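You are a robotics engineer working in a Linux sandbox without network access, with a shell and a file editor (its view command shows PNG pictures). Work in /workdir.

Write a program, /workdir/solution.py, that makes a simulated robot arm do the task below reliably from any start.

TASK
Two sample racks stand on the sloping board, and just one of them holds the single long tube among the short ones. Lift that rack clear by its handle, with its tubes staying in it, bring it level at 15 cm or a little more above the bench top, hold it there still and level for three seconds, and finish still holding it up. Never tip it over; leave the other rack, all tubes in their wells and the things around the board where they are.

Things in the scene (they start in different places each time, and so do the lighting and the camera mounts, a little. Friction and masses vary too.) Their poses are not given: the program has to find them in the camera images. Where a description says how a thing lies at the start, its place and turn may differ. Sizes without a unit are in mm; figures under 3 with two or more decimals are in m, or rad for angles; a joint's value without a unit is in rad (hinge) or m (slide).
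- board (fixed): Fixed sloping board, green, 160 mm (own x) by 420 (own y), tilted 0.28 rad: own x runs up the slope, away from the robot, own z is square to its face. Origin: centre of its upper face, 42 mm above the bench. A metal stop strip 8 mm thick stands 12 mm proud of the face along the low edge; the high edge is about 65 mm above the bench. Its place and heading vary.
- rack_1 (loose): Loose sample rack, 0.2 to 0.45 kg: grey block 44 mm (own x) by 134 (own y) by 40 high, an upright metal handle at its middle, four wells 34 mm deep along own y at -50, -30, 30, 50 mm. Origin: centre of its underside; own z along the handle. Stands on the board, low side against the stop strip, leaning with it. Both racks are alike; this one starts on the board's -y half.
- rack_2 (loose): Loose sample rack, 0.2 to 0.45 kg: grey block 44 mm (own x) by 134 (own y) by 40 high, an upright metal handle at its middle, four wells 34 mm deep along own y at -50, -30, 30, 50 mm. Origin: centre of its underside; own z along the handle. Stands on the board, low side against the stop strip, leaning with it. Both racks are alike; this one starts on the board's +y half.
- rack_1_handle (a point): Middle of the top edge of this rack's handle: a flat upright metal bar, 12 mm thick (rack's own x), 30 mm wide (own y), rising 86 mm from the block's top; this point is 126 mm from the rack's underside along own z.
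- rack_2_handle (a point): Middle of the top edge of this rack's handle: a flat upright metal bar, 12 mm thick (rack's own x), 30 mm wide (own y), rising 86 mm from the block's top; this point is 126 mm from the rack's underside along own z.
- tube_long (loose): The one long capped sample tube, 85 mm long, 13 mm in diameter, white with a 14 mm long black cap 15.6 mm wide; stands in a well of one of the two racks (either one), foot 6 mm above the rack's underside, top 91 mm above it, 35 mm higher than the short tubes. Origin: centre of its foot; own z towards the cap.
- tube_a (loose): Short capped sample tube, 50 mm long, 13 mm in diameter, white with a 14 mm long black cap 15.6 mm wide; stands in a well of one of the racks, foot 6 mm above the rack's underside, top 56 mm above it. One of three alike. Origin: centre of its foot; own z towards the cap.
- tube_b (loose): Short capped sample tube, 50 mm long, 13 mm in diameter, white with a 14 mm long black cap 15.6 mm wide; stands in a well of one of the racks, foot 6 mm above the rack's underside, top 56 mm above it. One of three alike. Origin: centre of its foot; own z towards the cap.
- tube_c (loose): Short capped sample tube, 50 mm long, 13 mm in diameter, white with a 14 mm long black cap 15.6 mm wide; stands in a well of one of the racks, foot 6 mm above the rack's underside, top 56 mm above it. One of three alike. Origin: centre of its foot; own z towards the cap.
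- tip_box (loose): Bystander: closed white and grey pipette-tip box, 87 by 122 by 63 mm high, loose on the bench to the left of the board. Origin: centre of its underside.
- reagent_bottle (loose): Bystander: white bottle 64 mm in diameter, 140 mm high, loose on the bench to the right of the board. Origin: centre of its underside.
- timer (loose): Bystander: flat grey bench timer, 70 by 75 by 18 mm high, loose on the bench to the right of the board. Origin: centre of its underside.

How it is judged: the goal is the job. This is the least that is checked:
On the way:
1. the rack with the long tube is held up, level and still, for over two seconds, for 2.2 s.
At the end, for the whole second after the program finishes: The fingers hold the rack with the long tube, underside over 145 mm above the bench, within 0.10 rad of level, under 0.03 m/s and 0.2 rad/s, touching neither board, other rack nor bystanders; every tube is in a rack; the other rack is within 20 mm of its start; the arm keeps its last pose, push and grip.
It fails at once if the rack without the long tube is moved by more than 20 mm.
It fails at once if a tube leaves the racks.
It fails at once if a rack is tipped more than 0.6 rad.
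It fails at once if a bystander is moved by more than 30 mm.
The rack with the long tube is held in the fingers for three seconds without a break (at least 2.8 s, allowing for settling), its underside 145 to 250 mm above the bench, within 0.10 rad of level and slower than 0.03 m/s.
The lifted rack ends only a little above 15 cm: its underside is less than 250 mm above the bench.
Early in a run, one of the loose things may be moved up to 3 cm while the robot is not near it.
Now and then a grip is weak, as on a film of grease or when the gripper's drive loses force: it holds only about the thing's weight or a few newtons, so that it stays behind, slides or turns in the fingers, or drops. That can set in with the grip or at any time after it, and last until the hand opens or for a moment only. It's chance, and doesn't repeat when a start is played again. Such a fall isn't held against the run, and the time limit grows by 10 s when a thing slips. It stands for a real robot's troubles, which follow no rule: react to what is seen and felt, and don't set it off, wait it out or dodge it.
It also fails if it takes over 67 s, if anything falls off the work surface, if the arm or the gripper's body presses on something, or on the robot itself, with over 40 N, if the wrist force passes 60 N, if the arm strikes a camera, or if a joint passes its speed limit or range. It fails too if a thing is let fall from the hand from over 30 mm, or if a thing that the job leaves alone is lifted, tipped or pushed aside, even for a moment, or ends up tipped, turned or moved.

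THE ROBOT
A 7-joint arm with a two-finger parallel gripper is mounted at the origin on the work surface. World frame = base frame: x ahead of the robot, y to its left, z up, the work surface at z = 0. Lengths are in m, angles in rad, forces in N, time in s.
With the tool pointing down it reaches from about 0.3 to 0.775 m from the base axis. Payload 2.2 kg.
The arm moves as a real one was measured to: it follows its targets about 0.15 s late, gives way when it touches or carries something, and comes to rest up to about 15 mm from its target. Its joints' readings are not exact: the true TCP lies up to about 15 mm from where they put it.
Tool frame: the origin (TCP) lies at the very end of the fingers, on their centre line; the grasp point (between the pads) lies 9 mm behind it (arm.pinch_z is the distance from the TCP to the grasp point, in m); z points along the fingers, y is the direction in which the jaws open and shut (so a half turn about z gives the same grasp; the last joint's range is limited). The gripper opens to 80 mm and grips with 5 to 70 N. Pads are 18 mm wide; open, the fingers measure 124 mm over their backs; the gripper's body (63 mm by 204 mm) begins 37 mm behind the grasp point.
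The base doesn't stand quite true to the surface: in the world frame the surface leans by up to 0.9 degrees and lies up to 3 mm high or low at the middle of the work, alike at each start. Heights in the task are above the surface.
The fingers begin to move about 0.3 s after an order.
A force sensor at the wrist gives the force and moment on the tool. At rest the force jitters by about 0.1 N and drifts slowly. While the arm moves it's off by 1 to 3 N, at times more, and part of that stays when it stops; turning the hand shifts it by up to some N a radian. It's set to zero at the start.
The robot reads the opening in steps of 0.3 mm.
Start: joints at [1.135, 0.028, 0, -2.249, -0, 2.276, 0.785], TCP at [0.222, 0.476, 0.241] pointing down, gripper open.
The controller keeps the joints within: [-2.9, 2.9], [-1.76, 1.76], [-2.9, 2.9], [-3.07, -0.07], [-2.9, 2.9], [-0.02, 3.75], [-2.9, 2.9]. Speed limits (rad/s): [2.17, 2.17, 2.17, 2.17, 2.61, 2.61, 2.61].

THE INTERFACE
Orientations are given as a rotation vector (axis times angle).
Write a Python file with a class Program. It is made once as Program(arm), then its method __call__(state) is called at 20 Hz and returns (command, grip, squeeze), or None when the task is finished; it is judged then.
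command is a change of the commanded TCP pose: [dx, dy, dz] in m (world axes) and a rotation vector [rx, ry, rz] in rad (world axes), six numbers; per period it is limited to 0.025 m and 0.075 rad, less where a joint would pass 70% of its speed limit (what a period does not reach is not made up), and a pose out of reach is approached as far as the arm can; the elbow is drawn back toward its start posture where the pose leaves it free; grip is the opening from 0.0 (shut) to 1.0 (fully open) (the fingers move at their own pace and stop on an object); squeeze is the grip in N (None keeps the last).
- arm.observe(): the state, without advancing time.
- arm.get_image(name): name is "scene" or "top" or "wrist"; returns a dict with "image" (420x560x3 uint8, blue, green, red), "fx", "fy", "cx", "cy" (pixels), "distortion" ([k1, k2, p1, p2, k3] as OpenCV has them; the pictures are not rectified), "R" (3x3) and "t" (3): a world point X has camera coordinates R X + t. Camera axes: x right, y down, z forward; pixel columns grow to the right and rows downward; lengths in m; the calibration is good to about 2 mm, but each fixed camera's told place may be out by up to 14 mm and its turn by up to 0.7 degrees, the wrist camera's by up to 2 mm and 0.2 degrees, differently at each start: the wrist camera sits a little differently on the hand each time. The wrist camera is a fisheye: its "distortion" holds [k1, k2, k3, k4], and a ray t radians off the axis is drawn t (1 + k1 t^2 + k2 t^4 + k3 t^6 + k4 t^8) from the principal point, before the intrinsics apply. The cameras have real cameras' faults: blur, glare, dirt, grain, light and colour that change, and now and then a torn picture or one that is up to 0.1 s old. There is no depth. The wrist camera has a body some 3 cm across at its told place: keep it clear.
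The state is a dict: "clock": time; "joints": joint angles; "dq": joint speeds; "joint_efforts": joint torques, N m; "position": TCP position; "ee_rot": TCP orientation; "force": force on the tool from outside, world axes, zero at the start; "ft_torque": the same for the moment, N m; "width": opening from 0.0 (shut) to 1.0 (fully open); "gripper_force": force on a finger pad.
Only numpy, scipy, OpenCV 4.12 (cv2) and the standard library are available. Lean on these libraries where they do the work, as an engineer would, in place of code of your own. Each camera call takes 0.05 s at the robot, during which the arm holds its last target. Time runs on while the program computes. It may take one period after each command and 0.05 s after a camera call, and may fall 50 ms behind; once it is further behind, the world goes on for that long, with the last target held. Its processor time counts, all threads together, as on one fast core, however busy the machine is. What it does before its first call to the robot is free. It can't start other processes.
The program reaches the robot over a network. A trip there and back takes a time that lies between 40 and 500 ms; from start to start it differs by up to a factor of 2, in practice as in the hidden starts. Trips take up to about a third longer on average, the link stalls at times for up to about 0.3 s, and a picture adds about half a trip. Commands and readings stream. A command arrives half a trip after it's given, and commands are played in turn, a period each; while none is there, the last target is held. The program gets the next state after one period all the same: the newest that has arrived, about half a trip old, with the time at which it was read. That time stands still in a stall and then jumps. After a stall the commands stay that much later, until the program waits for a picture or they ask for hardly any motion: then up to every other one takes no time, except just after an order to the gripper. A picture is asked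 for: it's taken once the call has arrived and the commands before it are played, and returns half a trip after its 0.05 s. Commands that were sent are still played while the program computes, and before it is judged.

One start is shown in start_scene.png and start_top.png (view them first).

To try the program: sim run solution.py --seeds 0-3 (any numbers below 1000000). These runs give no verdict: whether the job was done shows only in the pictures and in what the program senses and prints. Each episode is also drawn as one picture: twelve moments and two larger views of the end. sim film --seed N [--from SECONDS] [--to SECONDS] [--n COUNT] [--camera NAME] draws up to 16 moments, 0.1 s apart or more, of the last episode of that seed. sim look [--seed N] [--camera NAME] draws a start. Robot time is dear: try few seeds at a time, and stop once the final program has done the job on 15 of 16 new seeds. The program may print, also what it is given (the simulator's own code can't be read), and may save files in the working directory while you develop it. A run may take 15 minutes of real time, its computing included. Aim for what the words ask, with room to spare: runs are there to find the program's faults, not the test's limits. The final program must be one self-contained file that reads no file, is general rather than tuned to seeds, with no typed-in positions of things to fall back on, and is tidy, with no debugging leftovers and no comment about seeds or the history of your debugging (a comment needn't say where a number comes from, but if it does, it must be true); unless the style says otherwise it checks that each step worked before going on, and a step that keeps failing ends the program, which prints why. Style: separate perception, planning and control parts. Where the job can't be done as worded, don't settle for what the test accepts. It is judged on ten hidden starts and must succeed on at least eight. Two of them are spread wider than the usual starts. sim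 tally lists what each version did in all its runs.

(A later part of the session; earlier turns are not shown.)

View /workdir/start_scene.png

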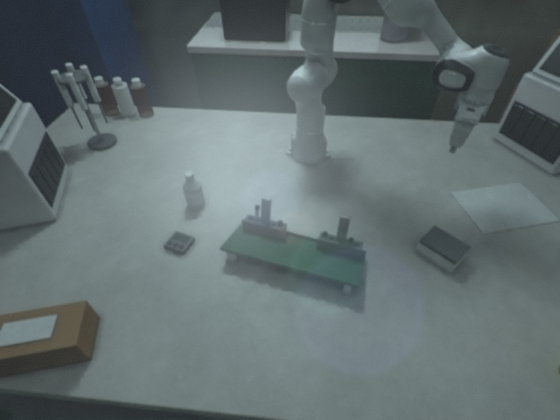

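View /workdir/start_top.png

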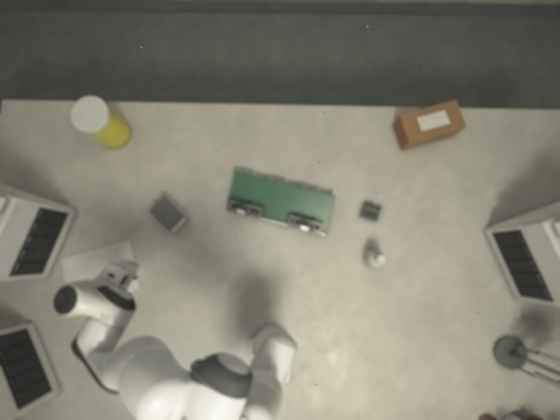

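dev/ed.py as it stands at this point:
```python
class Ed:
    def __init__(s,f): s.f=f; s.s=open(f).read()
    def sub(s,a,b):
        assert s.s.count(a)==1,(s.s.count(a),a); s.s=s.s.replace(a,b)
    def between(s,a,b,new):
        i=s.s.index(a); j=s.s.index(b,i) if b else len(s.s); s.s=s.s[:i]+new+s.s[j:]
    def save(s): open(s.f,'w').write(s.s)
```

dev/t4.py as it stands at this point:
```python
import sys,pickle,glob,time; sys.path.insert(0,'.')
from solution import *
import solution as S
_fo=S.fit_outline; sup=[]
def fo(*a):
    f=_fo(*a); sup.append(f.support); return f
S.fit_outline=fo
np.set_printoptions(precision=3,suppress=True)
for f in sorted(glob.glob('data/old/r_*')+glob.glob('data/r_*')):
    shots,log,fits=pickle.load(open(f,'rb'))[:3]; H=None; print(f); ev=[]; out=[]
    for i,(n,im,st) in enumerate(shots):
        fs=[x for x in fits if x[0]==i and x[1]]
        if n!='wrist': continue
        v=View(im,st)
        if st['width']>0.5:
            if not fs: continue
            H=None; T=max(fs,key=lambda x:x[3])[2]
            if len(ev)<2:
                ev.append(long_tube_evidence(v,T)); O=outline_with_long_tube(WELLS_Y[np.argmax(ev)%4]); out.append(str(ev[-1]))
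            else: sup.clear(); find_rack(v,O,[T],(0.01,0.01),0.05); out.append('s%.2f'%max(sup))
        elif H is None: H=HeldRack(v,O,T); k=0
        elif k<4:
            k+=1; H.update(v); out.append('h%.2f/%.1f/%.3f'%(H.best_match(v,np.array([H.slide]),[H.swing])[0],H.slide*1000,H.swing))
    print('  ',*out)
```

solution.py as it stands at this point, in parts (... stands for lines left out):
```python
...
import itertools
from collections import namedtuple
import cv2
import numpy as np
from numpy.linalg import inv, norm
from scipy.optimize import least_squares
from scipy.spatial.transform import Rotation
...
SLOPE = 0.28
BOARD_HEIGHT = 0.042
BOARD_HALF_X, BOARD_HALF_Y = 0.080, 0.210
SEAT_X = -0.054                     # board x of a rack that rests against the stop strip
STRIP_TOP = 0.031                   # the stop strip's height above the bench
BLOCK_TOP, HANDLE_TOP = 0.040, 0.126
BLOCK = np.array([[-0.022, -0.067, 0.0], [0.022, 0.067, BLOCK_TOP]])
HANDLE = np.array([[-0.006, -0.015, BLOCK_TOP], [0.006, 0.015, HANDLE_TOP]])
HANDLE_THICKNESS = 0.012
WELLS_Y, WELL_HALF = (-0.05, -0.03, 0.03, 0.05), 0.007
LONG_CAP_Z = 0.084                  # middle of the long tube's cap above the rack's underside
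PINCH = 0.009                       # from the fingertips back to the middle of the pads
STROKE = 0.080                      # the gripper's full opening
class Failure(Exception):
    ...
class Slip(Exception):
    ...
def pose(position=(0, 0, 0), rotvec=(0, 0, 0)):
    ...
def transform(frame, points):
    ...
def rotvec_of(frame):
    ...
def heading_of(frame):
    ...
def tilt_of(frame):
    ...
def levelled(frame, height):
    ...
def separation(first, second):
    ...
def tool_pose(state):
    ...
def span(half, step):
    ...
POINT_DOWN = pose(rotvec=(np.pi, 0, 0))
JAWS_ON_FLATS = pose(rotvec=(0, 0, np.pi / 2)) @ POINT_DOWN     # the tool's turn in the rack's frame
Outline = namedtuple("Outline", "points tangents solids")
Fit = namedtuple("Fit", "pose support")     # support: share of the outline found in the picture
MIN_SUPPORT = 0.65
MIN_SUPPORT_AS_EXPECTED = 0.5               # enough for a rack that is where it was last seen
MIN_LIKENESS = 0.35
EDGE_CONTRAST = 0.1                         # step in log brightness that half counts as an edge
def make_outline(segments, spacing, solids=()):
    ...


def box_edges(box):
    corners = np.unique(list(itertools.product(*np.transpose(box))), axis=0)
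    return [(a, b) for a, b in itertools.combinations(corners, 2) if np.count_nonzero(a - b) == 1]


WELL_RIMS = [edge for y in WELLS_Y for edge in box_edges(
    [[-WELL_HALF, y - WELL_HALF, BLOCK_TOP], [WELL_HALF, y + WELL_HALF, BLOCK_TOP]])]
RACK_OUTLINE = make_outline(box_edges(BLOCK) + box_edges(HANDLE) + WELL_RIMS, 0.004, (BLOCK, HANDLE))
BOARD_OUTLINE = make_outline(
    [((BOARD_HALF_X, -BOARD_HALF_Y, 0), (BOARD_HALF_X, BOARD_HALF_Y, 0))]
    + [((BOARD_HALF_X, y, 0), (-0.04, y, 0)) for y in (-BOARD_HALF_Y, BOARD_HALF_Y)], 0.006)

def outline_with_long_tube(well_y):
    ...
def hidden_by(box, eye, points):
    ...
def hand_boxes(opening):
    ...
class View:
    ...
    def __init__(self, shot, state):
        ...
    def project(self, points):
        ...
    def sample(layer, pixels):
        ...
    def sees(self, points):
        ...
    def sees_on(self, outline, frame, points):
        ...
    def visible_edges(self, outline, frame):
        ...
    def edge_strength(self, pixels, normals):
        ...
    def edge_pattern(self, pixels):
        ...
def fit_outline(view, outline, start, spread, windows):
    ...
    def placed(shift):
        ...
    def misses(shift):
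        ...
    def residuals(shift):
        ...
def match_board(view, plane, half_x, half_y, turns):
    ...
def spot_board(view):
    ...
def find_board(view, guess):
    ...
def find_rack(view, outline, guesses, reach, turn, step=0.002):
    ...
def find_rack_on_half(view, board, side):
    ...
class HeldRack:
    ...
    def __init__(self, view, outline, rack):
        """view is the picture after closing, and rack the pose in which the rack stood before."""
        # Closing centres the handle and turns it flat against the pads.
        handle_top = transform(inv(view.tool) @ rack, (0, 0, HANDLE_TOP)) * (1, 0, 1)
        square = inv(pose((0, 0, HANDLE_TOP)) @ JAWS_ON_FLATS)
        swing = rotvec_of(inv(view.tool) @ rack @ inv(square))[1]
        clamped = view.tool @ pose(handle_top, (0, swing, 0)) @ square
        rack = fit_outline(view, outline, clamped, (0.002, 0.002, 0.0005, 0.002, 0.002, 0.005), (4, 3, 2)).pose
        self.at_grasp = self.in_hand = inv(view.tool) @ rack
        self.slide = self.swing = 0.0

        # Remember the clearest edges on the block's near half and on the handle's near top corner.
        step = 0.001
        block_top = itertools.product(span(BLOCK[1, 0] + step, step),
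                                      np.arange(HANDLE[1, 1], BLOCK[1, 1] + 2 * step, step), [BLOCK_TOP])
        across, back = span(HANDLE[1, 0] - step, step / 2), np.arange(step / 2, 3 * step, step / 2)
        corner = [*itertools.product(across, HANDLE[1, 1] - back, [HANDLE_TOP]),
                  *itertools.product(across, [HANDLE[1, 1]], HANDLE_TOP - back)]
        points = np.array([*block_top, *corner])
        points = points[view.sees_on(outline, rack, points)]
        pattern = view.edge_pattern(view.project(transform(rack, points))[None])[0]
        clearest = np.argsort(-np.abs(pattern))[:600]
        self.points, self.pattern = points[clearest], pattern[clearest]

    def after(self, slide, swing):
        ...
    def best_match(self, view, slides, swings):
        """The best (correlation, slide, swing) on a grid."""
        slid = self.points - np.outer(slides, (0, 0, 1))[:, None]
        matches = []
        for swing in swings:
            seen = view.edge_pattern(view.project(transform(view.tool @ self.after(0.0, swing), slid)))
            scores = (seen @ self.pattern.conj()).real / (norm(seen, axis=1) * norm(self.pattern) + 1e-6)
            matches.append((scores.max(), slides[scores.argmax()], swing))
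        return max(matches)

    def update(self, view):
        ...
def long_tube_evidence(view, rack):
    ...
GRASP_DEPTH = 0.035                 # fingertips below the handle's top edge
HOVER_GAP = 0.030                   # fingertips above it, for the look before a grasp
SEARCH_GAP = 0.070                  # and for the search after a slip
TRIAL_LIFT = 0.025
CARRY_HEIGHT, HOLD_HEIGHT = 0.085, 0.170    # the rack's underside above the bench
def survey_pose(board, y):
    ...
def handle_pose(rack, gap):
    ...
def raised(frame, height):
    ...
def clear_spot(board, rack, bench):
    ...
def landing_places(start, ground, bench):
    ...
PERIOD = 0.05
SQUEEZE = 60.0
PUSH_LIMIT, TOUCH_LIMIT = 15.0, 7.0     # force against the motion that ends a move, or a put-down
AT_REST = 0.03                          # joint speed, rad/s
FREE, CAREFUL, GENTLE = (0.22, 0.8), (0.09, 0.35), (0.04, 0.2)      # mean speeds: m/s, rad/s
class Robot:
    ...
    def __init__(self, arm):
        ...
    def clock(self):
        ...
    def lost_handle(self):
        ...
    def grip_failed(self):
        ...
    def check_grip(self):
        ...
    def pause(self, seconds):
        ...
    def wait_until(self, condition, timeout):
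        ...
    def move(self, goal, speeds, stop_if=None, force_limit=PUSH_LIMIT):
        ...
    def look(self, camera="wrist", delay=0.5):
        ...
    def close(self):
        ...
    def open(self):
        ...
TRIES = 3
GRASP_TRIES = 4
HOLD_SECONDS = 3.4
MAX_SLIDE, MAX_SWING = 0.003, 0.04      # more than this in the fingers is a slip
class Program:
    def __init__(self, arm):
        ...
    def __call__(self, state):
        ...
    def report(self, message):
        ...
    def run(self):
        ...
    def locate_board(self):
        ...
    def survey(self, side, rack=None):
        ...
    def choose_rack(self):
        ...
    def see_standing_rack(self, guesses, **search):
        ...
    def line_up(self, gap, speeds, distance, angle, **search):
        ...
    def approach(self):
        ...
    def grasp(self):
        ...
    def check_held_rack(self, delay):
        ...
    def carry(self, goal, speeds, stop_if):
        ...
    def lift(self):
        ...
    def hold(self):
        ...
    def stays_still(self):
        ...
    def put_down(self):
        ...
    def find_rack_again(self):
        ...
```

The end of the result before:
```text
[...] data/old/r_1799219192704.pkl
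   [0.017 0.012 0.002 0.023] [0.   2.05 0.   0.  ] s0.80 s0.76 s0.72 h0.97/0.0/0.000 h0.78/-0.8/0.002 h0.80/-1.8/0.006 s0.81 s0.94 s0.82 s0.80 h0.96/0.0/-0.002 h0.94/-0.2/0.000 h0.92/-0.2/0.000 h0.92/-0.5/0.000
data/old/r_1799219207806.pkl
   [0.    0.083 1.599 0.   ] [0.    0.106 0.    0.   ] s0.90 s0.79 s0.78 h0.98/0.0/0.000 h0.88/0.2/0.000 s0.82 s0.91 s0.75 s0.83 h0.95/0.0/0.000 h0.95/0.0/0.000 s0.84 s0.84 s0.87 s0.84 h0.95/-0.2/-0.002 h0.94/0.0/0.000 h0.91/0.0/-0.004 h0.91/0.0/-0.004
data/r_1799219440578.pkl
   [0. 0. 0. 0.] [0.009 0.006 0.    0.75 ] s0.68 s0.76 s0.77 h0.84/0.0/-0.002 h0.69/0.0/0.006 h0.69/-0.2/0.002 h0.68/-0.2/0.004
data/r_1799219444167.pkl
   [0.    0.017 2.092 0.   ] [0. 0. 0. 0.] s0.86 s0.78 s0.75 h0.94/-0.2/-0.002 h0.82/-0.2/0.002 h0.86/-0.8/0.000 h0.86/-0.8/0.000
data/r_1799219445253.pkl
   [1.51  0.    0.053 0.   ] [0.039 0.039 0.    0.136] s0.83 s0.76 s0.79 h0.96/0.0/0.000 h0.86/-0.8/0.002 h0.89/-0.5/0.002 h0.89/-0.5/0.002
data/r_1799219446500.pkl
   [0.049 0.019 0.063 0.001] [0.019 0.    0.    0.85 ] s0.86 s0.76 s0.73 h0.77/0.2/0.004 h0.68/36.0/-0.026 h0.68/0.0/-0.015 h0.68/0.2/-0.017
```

```bash
cd /workdir; cat > dev/t5.py <<'E'
import sys,pickle,glob,time; sys.path.insert(0,'.')
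from solution import *
np.set_printoptions(precision=2,suppress=True,linewidth=220)
ims=[]
for f in sorted(glob.glob('data/old/r_*')+glob.glob('data/r_*')):
    shots,log,fits=pickle.load(open(f,'rb'))[:3]; H=None; print(f); ev=[]
    for i,(n,im,st) in enumerate(shots):
        fs=[x for x in fits if x[0]==i and x[1]]
        if n!='wrist': continue
        v=View(im,st)
        if st['width']>0.5:
            if H is not None: break
            if not fs: continue
            T=max(fs,key=lambda x:x[3])[2]
            if len(ev)<2: ev.append(long_tube_evidence(v,T)); O=outline_with_long_tube(WELLS_Y[np.argmax(ev)%4])
        elif H is None:
            H=HeldRack(v,O,T); k=0
            img=cv2.resize(np.clip(im['image']*(140/np.median(im['image'])),0,255).astype(np.uint8),None,fx=3,fy=3)
            for p,w in zip(v.project(transform(v.tool@H.in_hand,H.points)),np.abs(H.pattern)): cv2.circle(img,tuple((p*3+1).astype(int)),1,(0,int(255*w),255),-1)
            ims.append(img[360:1140,740:1120])
        elif k<3:
            k+=1; print('  ',np.array([H.best_match(v,np.array([s/1000]),span(0.3,0.01))[0] for s in (-2,0,2,4,6,8,12,16,20,24,28,32,36)]))
ims=ims[:12]
while len(ims)%4: ims.append(ims[0]*0)
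cv2.imwrite('pics/crop.png',np.vstack([np.hstack(ims[i:i+4]) for i in range(0,len(ims),4)]))
E
python3 dev/t5.py
```

View /workdir/pics/crop.png

```text
data/old/r_1799219164937.pkl
   [0.87 0.97 0.86 0.83 0.72 0.67 0.61 0.57 0.53 0.5  0.49 0.47 0.47]
   [0.75 0.88 0.78 0.74 0.67 0.63 0.58 0.56 0.54 0.53 0.53 0.53 0.5 ]
   [0.76 0.88 0.77 0.75 0.66 0.62 0.59 0.57 0.55 0.54 0.54 0.53 0.51]
data/old/r_1799219168315.pkl
   [0.9  0.96 0.9  0.83 0.78 0.72 0.62 0.57 0.54 0.5  0.48 0.46 0.44]
   [0.78 0.87 0.83 0.79 0.74 0.69 0.61 0.57 0.54 0.49 0.46 0.43 0.4 ]
   [0.8  0.86 0.82 0.77 0.73 0.67 0.59 0.55 0.53 0.49 0.46 0.42 0.4 ]
data/old/r_1799219192704.pkl
   [0.94 0.97 0.94 0.88 0.82 0.74 0.6  0.48 0.45 0.45 0.5  0.51 0.49]
   [0.76 0.77 0.76 0.72 0.68 0.64 0.58 0.54 0.51 0.46 0.45 0.45 0.44]
   [0.79 0.79 0.75 0.69 0.67 0.63 0.58 0.52 0.47 0.46 0.43 0.44 0.42]
data/old/r_1799219207806.pkl
   [0.92 0.98 0.92 0.87 0.82 0.76 0.67 0.59 0.52 0.49 0.47 0.48 0.48]
   [0.83 0.88 0.82 0.77 0.73 0.68 0.64 0.59 0.56 0.55 0.53 0.51 0.51]
data/r_1799219440578.pkl
   [0.76 0.84 0.77 0.74 0.73 0.72 0.7  0.68 0.66 0.65 0.65 0.62 0.63]
   [0.66 0.69 0.65 0.63 0.61 0.6  0.59 0.57 0.58 0.59 0.6  0.58 0.6 ]
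   [0.66 0.69 0.64 0.62 0.61 0.59 0.6  0.59 0.58 0.57 0.57 0.57 0.58]
data/r_1799219444167.pkl
   [0.88 0.94 0.89 0.86 0.78 0.72 0.66 0.58 0.52 0.46 0.44 0.42 0.46]
   [0.75 0.82 0.77 0.73 0.66 0.63 0.59 0.54 0.51 0.42 0.39 0.36 0.38]
   [0.81 0.84 0.8  0.76 0.7  0.67 0.61 0.58 0.53 0.48 0.46 0.43 0.45]
data/r_1799219445253.pkl
   [0.94 0.96 0.94 0.9  0.83 0.76 0.69 0.66 0.63 0.61 0.57 0.55 0.57]
   [0.85 0.86 0.84 0.8  0.74 0.68 0.59 0.56 0.57 0.56 0.55 0.54 0.53]
   [0.89 0.89 0.87 0.82 0.76 0.69 0.61 0.58 0.58 0.56 0.53 0.53 0.54]
data/r_1799219446500.pkl
   [0.69 0.77 0.73 0.68 0.66 0.66 0.66 0.67 0.67 0.66 0.65 0.64 0.64]
   [0.6  0.63 0.63 0.64 0.64 0.64 0.64 0.64 0.64 0.64 0.65 0.66 0.67]
   [0.65 0.67 0.67 0.67 0.66 0.67 0.67 0.68 0.67 0.67 0.67 0.67 0.67]
```

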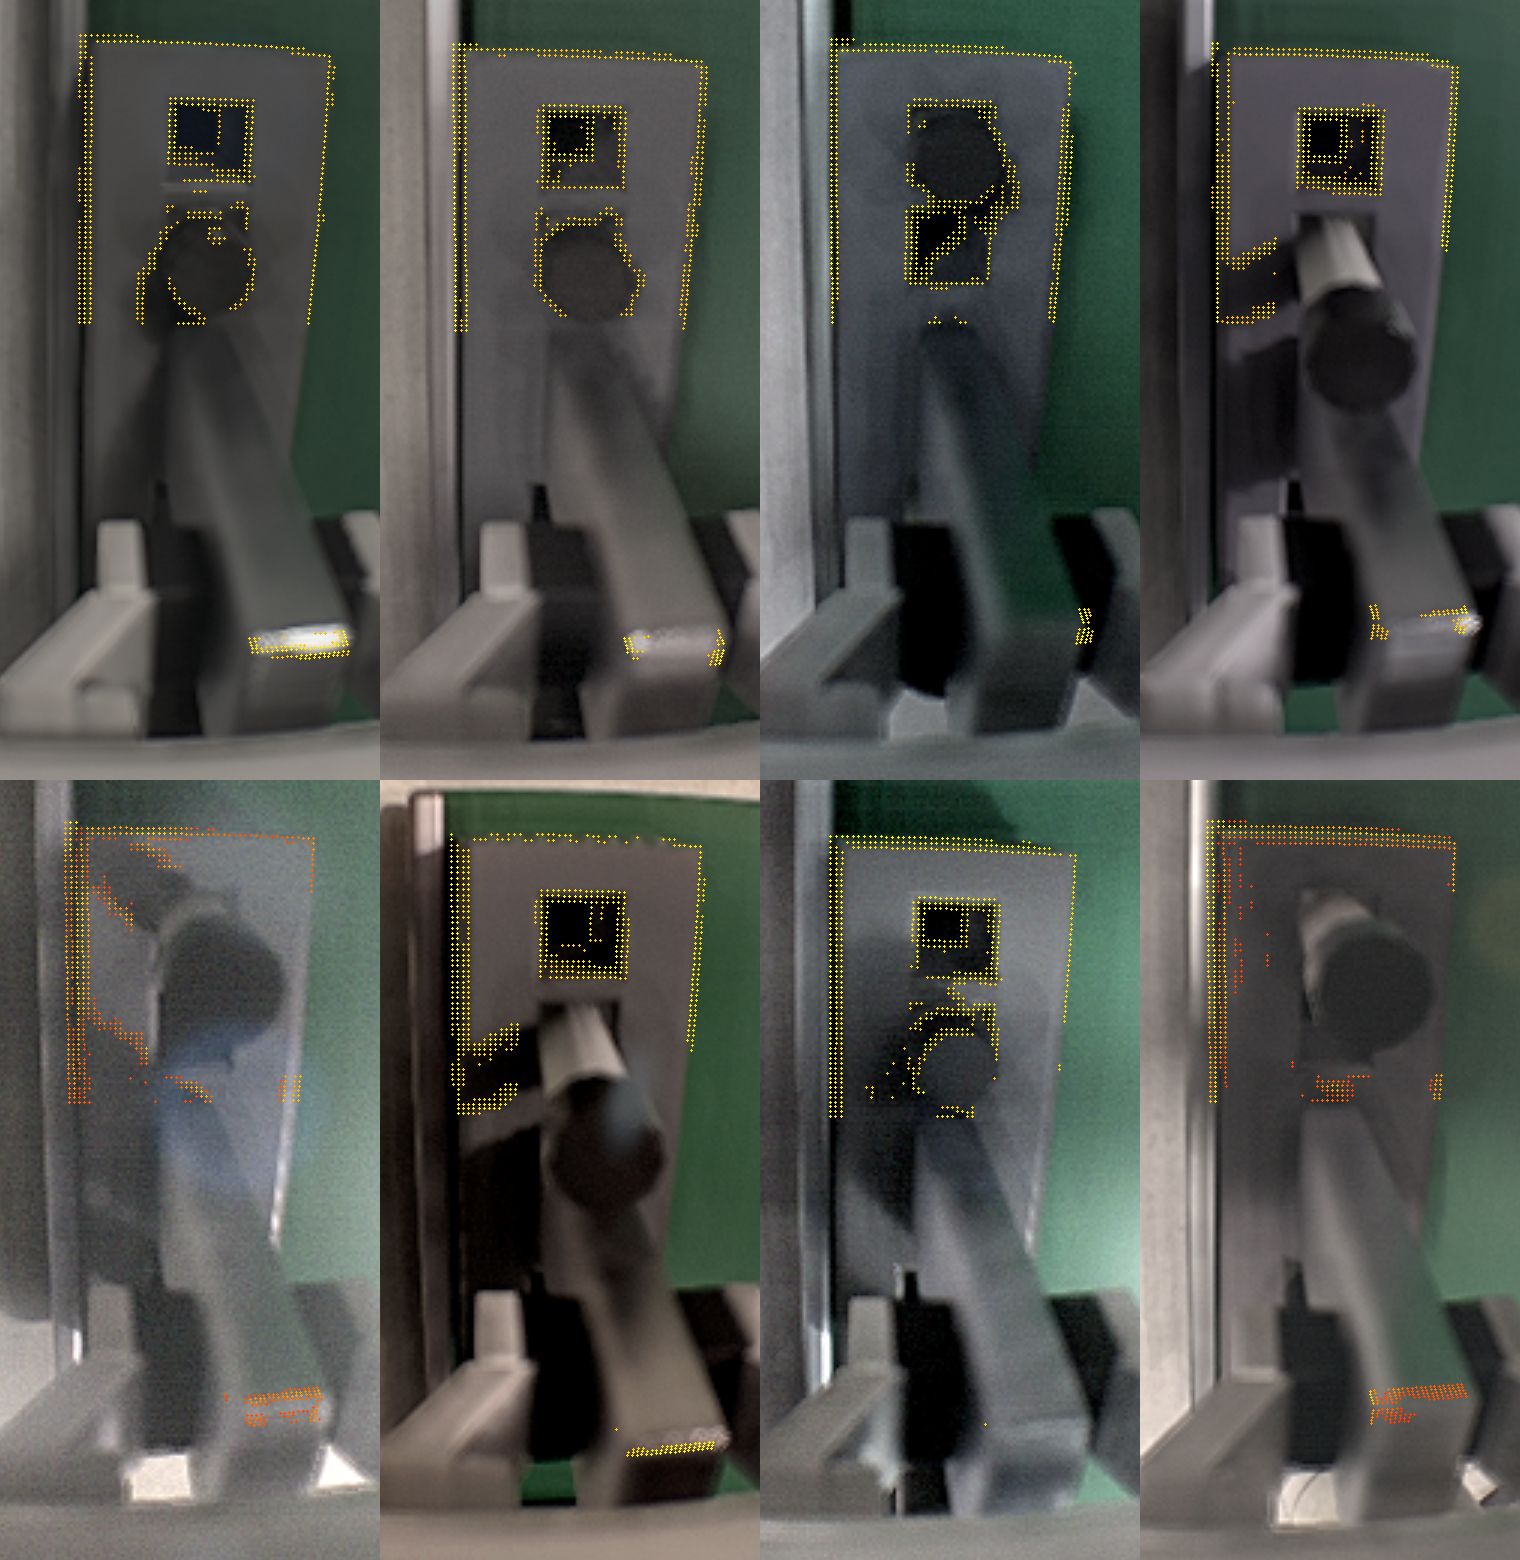

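```bash
cd /workdir; python3 - <<'E'
import sys; sys.path.insert(0,'dev')
from ed import Ed
e=Ed('solution.py')
e.between("        # Remember the clearest","    def after",'''        # Remember the edges on the block's and the handle's tops, above all those that a slide moves.
        points = np.vstack([top_face(BLOCK, 0.001), top_face(HANDLE, 0.0005)])
        points = points[view.sees_on(outline, rack, points)]
        pixels, slid = (view.project(transform(rack, points - (0, 0, drop))) for drop in (0.0, 0.001))
        pattern = view.edge_pattern(pixels[None])[0]
        across = np.exp(-0.5j * np.angle(pattern))
        weights = np.clip(np.abs((((slid - pixels) @ (1, 1j)) * across).real), 0.1, 0.5)
        best = np.argsort(-np.abs(pattern) ** 2 * weights)[:700]
        self.points, self.weights, self.pattern = points[best], weights[best], (pattern * weights)[best]

''')
e.sub("            seen = view.edge_pattern(view.project(transform(view.tool @ self.after(0.0, swing), slid)))\n","            pixels = view.project(transform(view.tool @ self.after(0.0, swing), slid))\n            seen = view.edge_pattern(pixels) * self.weights\n")
e.sub("WELL_RIMS =",'''def top_face(box, step):
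    """A grid on a box's top face that laps one step over its edges."""
    xs, ys = (span(half + step, step) for half in box[1, :2])
    return np.array(list(itertools.product(xs, ys, box[1, 2:])))


WELL_RIMS =''')
e.save()
E
python3 dev/t5.py; python3 dev/t4.py
```

View /workdir/pics/crop.png

```text
data/old/r_1799219164937.pkl
   [0.83 0.99 0.79 0.72 0.54 0.45 0.44 0.32 0.21 0.17 0.19 0.19 0.18]
   [0.69 0.8  0.72 0.63 0.52 0.46 0.43 0.33 0.21 0.16 0.19 0.18 0.16]
   [0.71 0.84 0.73 0.66 0.57 0.47 0.45 0.35 0.3  0.27 0.33 0.34 0.32]
data/old/r_1799219168315.pkl
   [0.86 0.98 0.83 0.69 0.57 0.45 0.36 0.32 0.18 0.12 0.15 0.17 0.19]
   [0.69 0.83 0.75 0.65 0.54 0.47 0.34 0.33 0.22 0.15 0.15 0.12 0.12]
   [0.74 0.84 0.75 0.64 0.55 0.44 0.42 0.44 0.36 0.29 0.28 0.31 0.28]
data/old/r_1799219192704.pkl
   [0.82 0.95 0.87 0.75 0.66 0.56 0.39 0.37 0.22 0.23 0.28 0.3  0.24]
   [0.64 0.74 0.65 0.54 0.47 0.44 0.34 0.33 0.21 0.14 0.06 0.05 0.04]
   [0.7  0.78 0.66 0.61 0.58 0.53 0.35 0.33 0.27 0.22 0.11 0.11 0.17]
data/old/r_1799219207806.pkl
   [0.8  0.98 0.76 0.69 0.62 0.58 0.48 0.36 0.28 0.25 0.3  0.3  0.28]
   [0.67 0.75 0.64 0.5  0.51 0.43 0.37 0.32 0.3  0.24 0.18 0.19 0.22]
data/r_1799219440578.pkl
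   [0.66 0.88 0.65 0.52 0.48 0.48 0.51 0.39 0.28 0.26 0.23 0.23 0.23]
   [0.54 0.74 0.65 0.51 0.37 0.34 0.4  0.29 0.24 0.22 0.19 0.2  0.19]
   [0.53 0.72 0.6  0.48 0.35 0.32 0.36 0.29 0.17 0.13 0.17 0.16 0.18]
data/r_1799219444167.pkl
   [0.76 0.9  0.76 0.66 0.58 0.49 0.42 0.35 0.28 0.22 0.22 0.2  0.25]
   [0.59 0.63 0.53 0.46 0.41 0.38 0.26 0.2  0.13 0.09 0.03 0.01 0.06]
   [0.57 0.58 0.47 0.41 0.38 0.37 0.27 0.17 0.17 0.14 0.07 0.07 0.08]
data/r_1799219445253.pkl
   [0.84 0.89 0.84 0.76 0.65 0.56 0.48 0.38 0.32 0.29 0.28 0.29 0.28]
   [0.68 0.69 0.64 0.58 0.49 0.39 0.32 0.26 0.21 0.21 0.25 0.25 0.23]
   [0.69 0.71 0.65 0.59 0.5  0.41 0.31 0.29 0.22 0.22 0.24 0.24 0.22]
data/r_1799219446500.pkl
   [0.86 0.94 0.82 0.67 0.56 0.48 0.37 0.31 0.27 0.29 0.3  0.29 0.33]
   [0.7  0.78 0.71 0.6  0.57 0.5  0.38 0.3  0.28 0.3  0.32 0.26 0.23]
   [0.82 0.87 0.78 0.69 0.54 0.51 0.4  0.29 0.26 0.3  0.34 0.31 0.3 ]
data/old/r_1799219164937.pkl
   [1.452 0.    0.01  0.011] [0.    0.001 0.    0.008] s0.83 s0.73 h0.99/0.0/0.000 h0.83/0.8/0.000 h0.85/0.2/0.002 h0.85/0.2/0.000
data/old/r_1799219168315.pkl
   [1.674 0.    0.    0.   ] [0.01  0.001 0.008 0.   ] s0.85 s0.77 s0.82 h0.98/0.0/0.000 h0.84/0.5/0.004 h0.84/0.0/0.000 h0.84/0.0/0.000
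data/old/r_1799219192704.pkl
   [0.017 0.012 0.002 0.023] [0.   2.05 0.   0.  ] s0.80 s0.76 s0.72 h0.95/0.0/0.000 h0.74/-0.2/-0.004 h0.79/0.0/-0.004 s0.81 s0.94 s0.82 s0.80 h0.94/0.0/-0.002 h0.89/-0.2/0.000 h0.89/-0.2/-0.002 h0.88/-0.2/-0.002
data/old/r_1799219207806.pkl
   [0.    0.083 1.599 0.   ] [0.    0.106 0.    0.   ] s0.90 s0.79 s0.78 h0.98/0.0/0.000 h0.75/0.2/0.004 s0.82 s0.91 s0.75 s0.83 h0.96/0.0/-0.002 h0.91/-0.2/-0.006 s0.84 s0.84 s0.87 s0.84 h0.96/-0.2/-0.004 h0.93/-0.2/-0.006 h0.85/-0.2/-0.008 h0.85/-0.2/-0.008
data/r_1799219440578.pkl
   [0. 0. 0. 0.] [0.009 0.006 0.    0.75 ] s0.68 s0.76 s0.77 h0.89/0.0/-0.002 h0.75/0.2/0.011 h0.73/0.2/0.009 h0.73/0.2/0.008
data/r_1799219444167.pkl
   [0.    0.017 2.092 0.   ] [0. 0. 0. 0.] s0.86 s0.78 s0.75 h0.91/-0.2/0.000 h0.64/-0.2/0.002 h0.58/-1.2/-0.016 h0.58/-1.2/-0.016
data/r_1799219445253.pkl
   [1.51  0.    0.053 0.   ] [0.039 0.039 0.    0.136] s0.83 s0.76 s0.79 h0.89/-0.2/0.000 h0.69/-0.5/0.004 h0.72/-1.0/0.008 h0.70/-0.5/0.006
data/r_1799219446500.pkl
   [0.049 0.019 0.063 0.001] [0.019 0.    0.    0.85 ] s0.86 s0.76 s0.73 h0.95/0.2/0.002 h0.78/0.0/0.000 h0.87/0.0/-0.002 h0.87/0.0/-0.002
```

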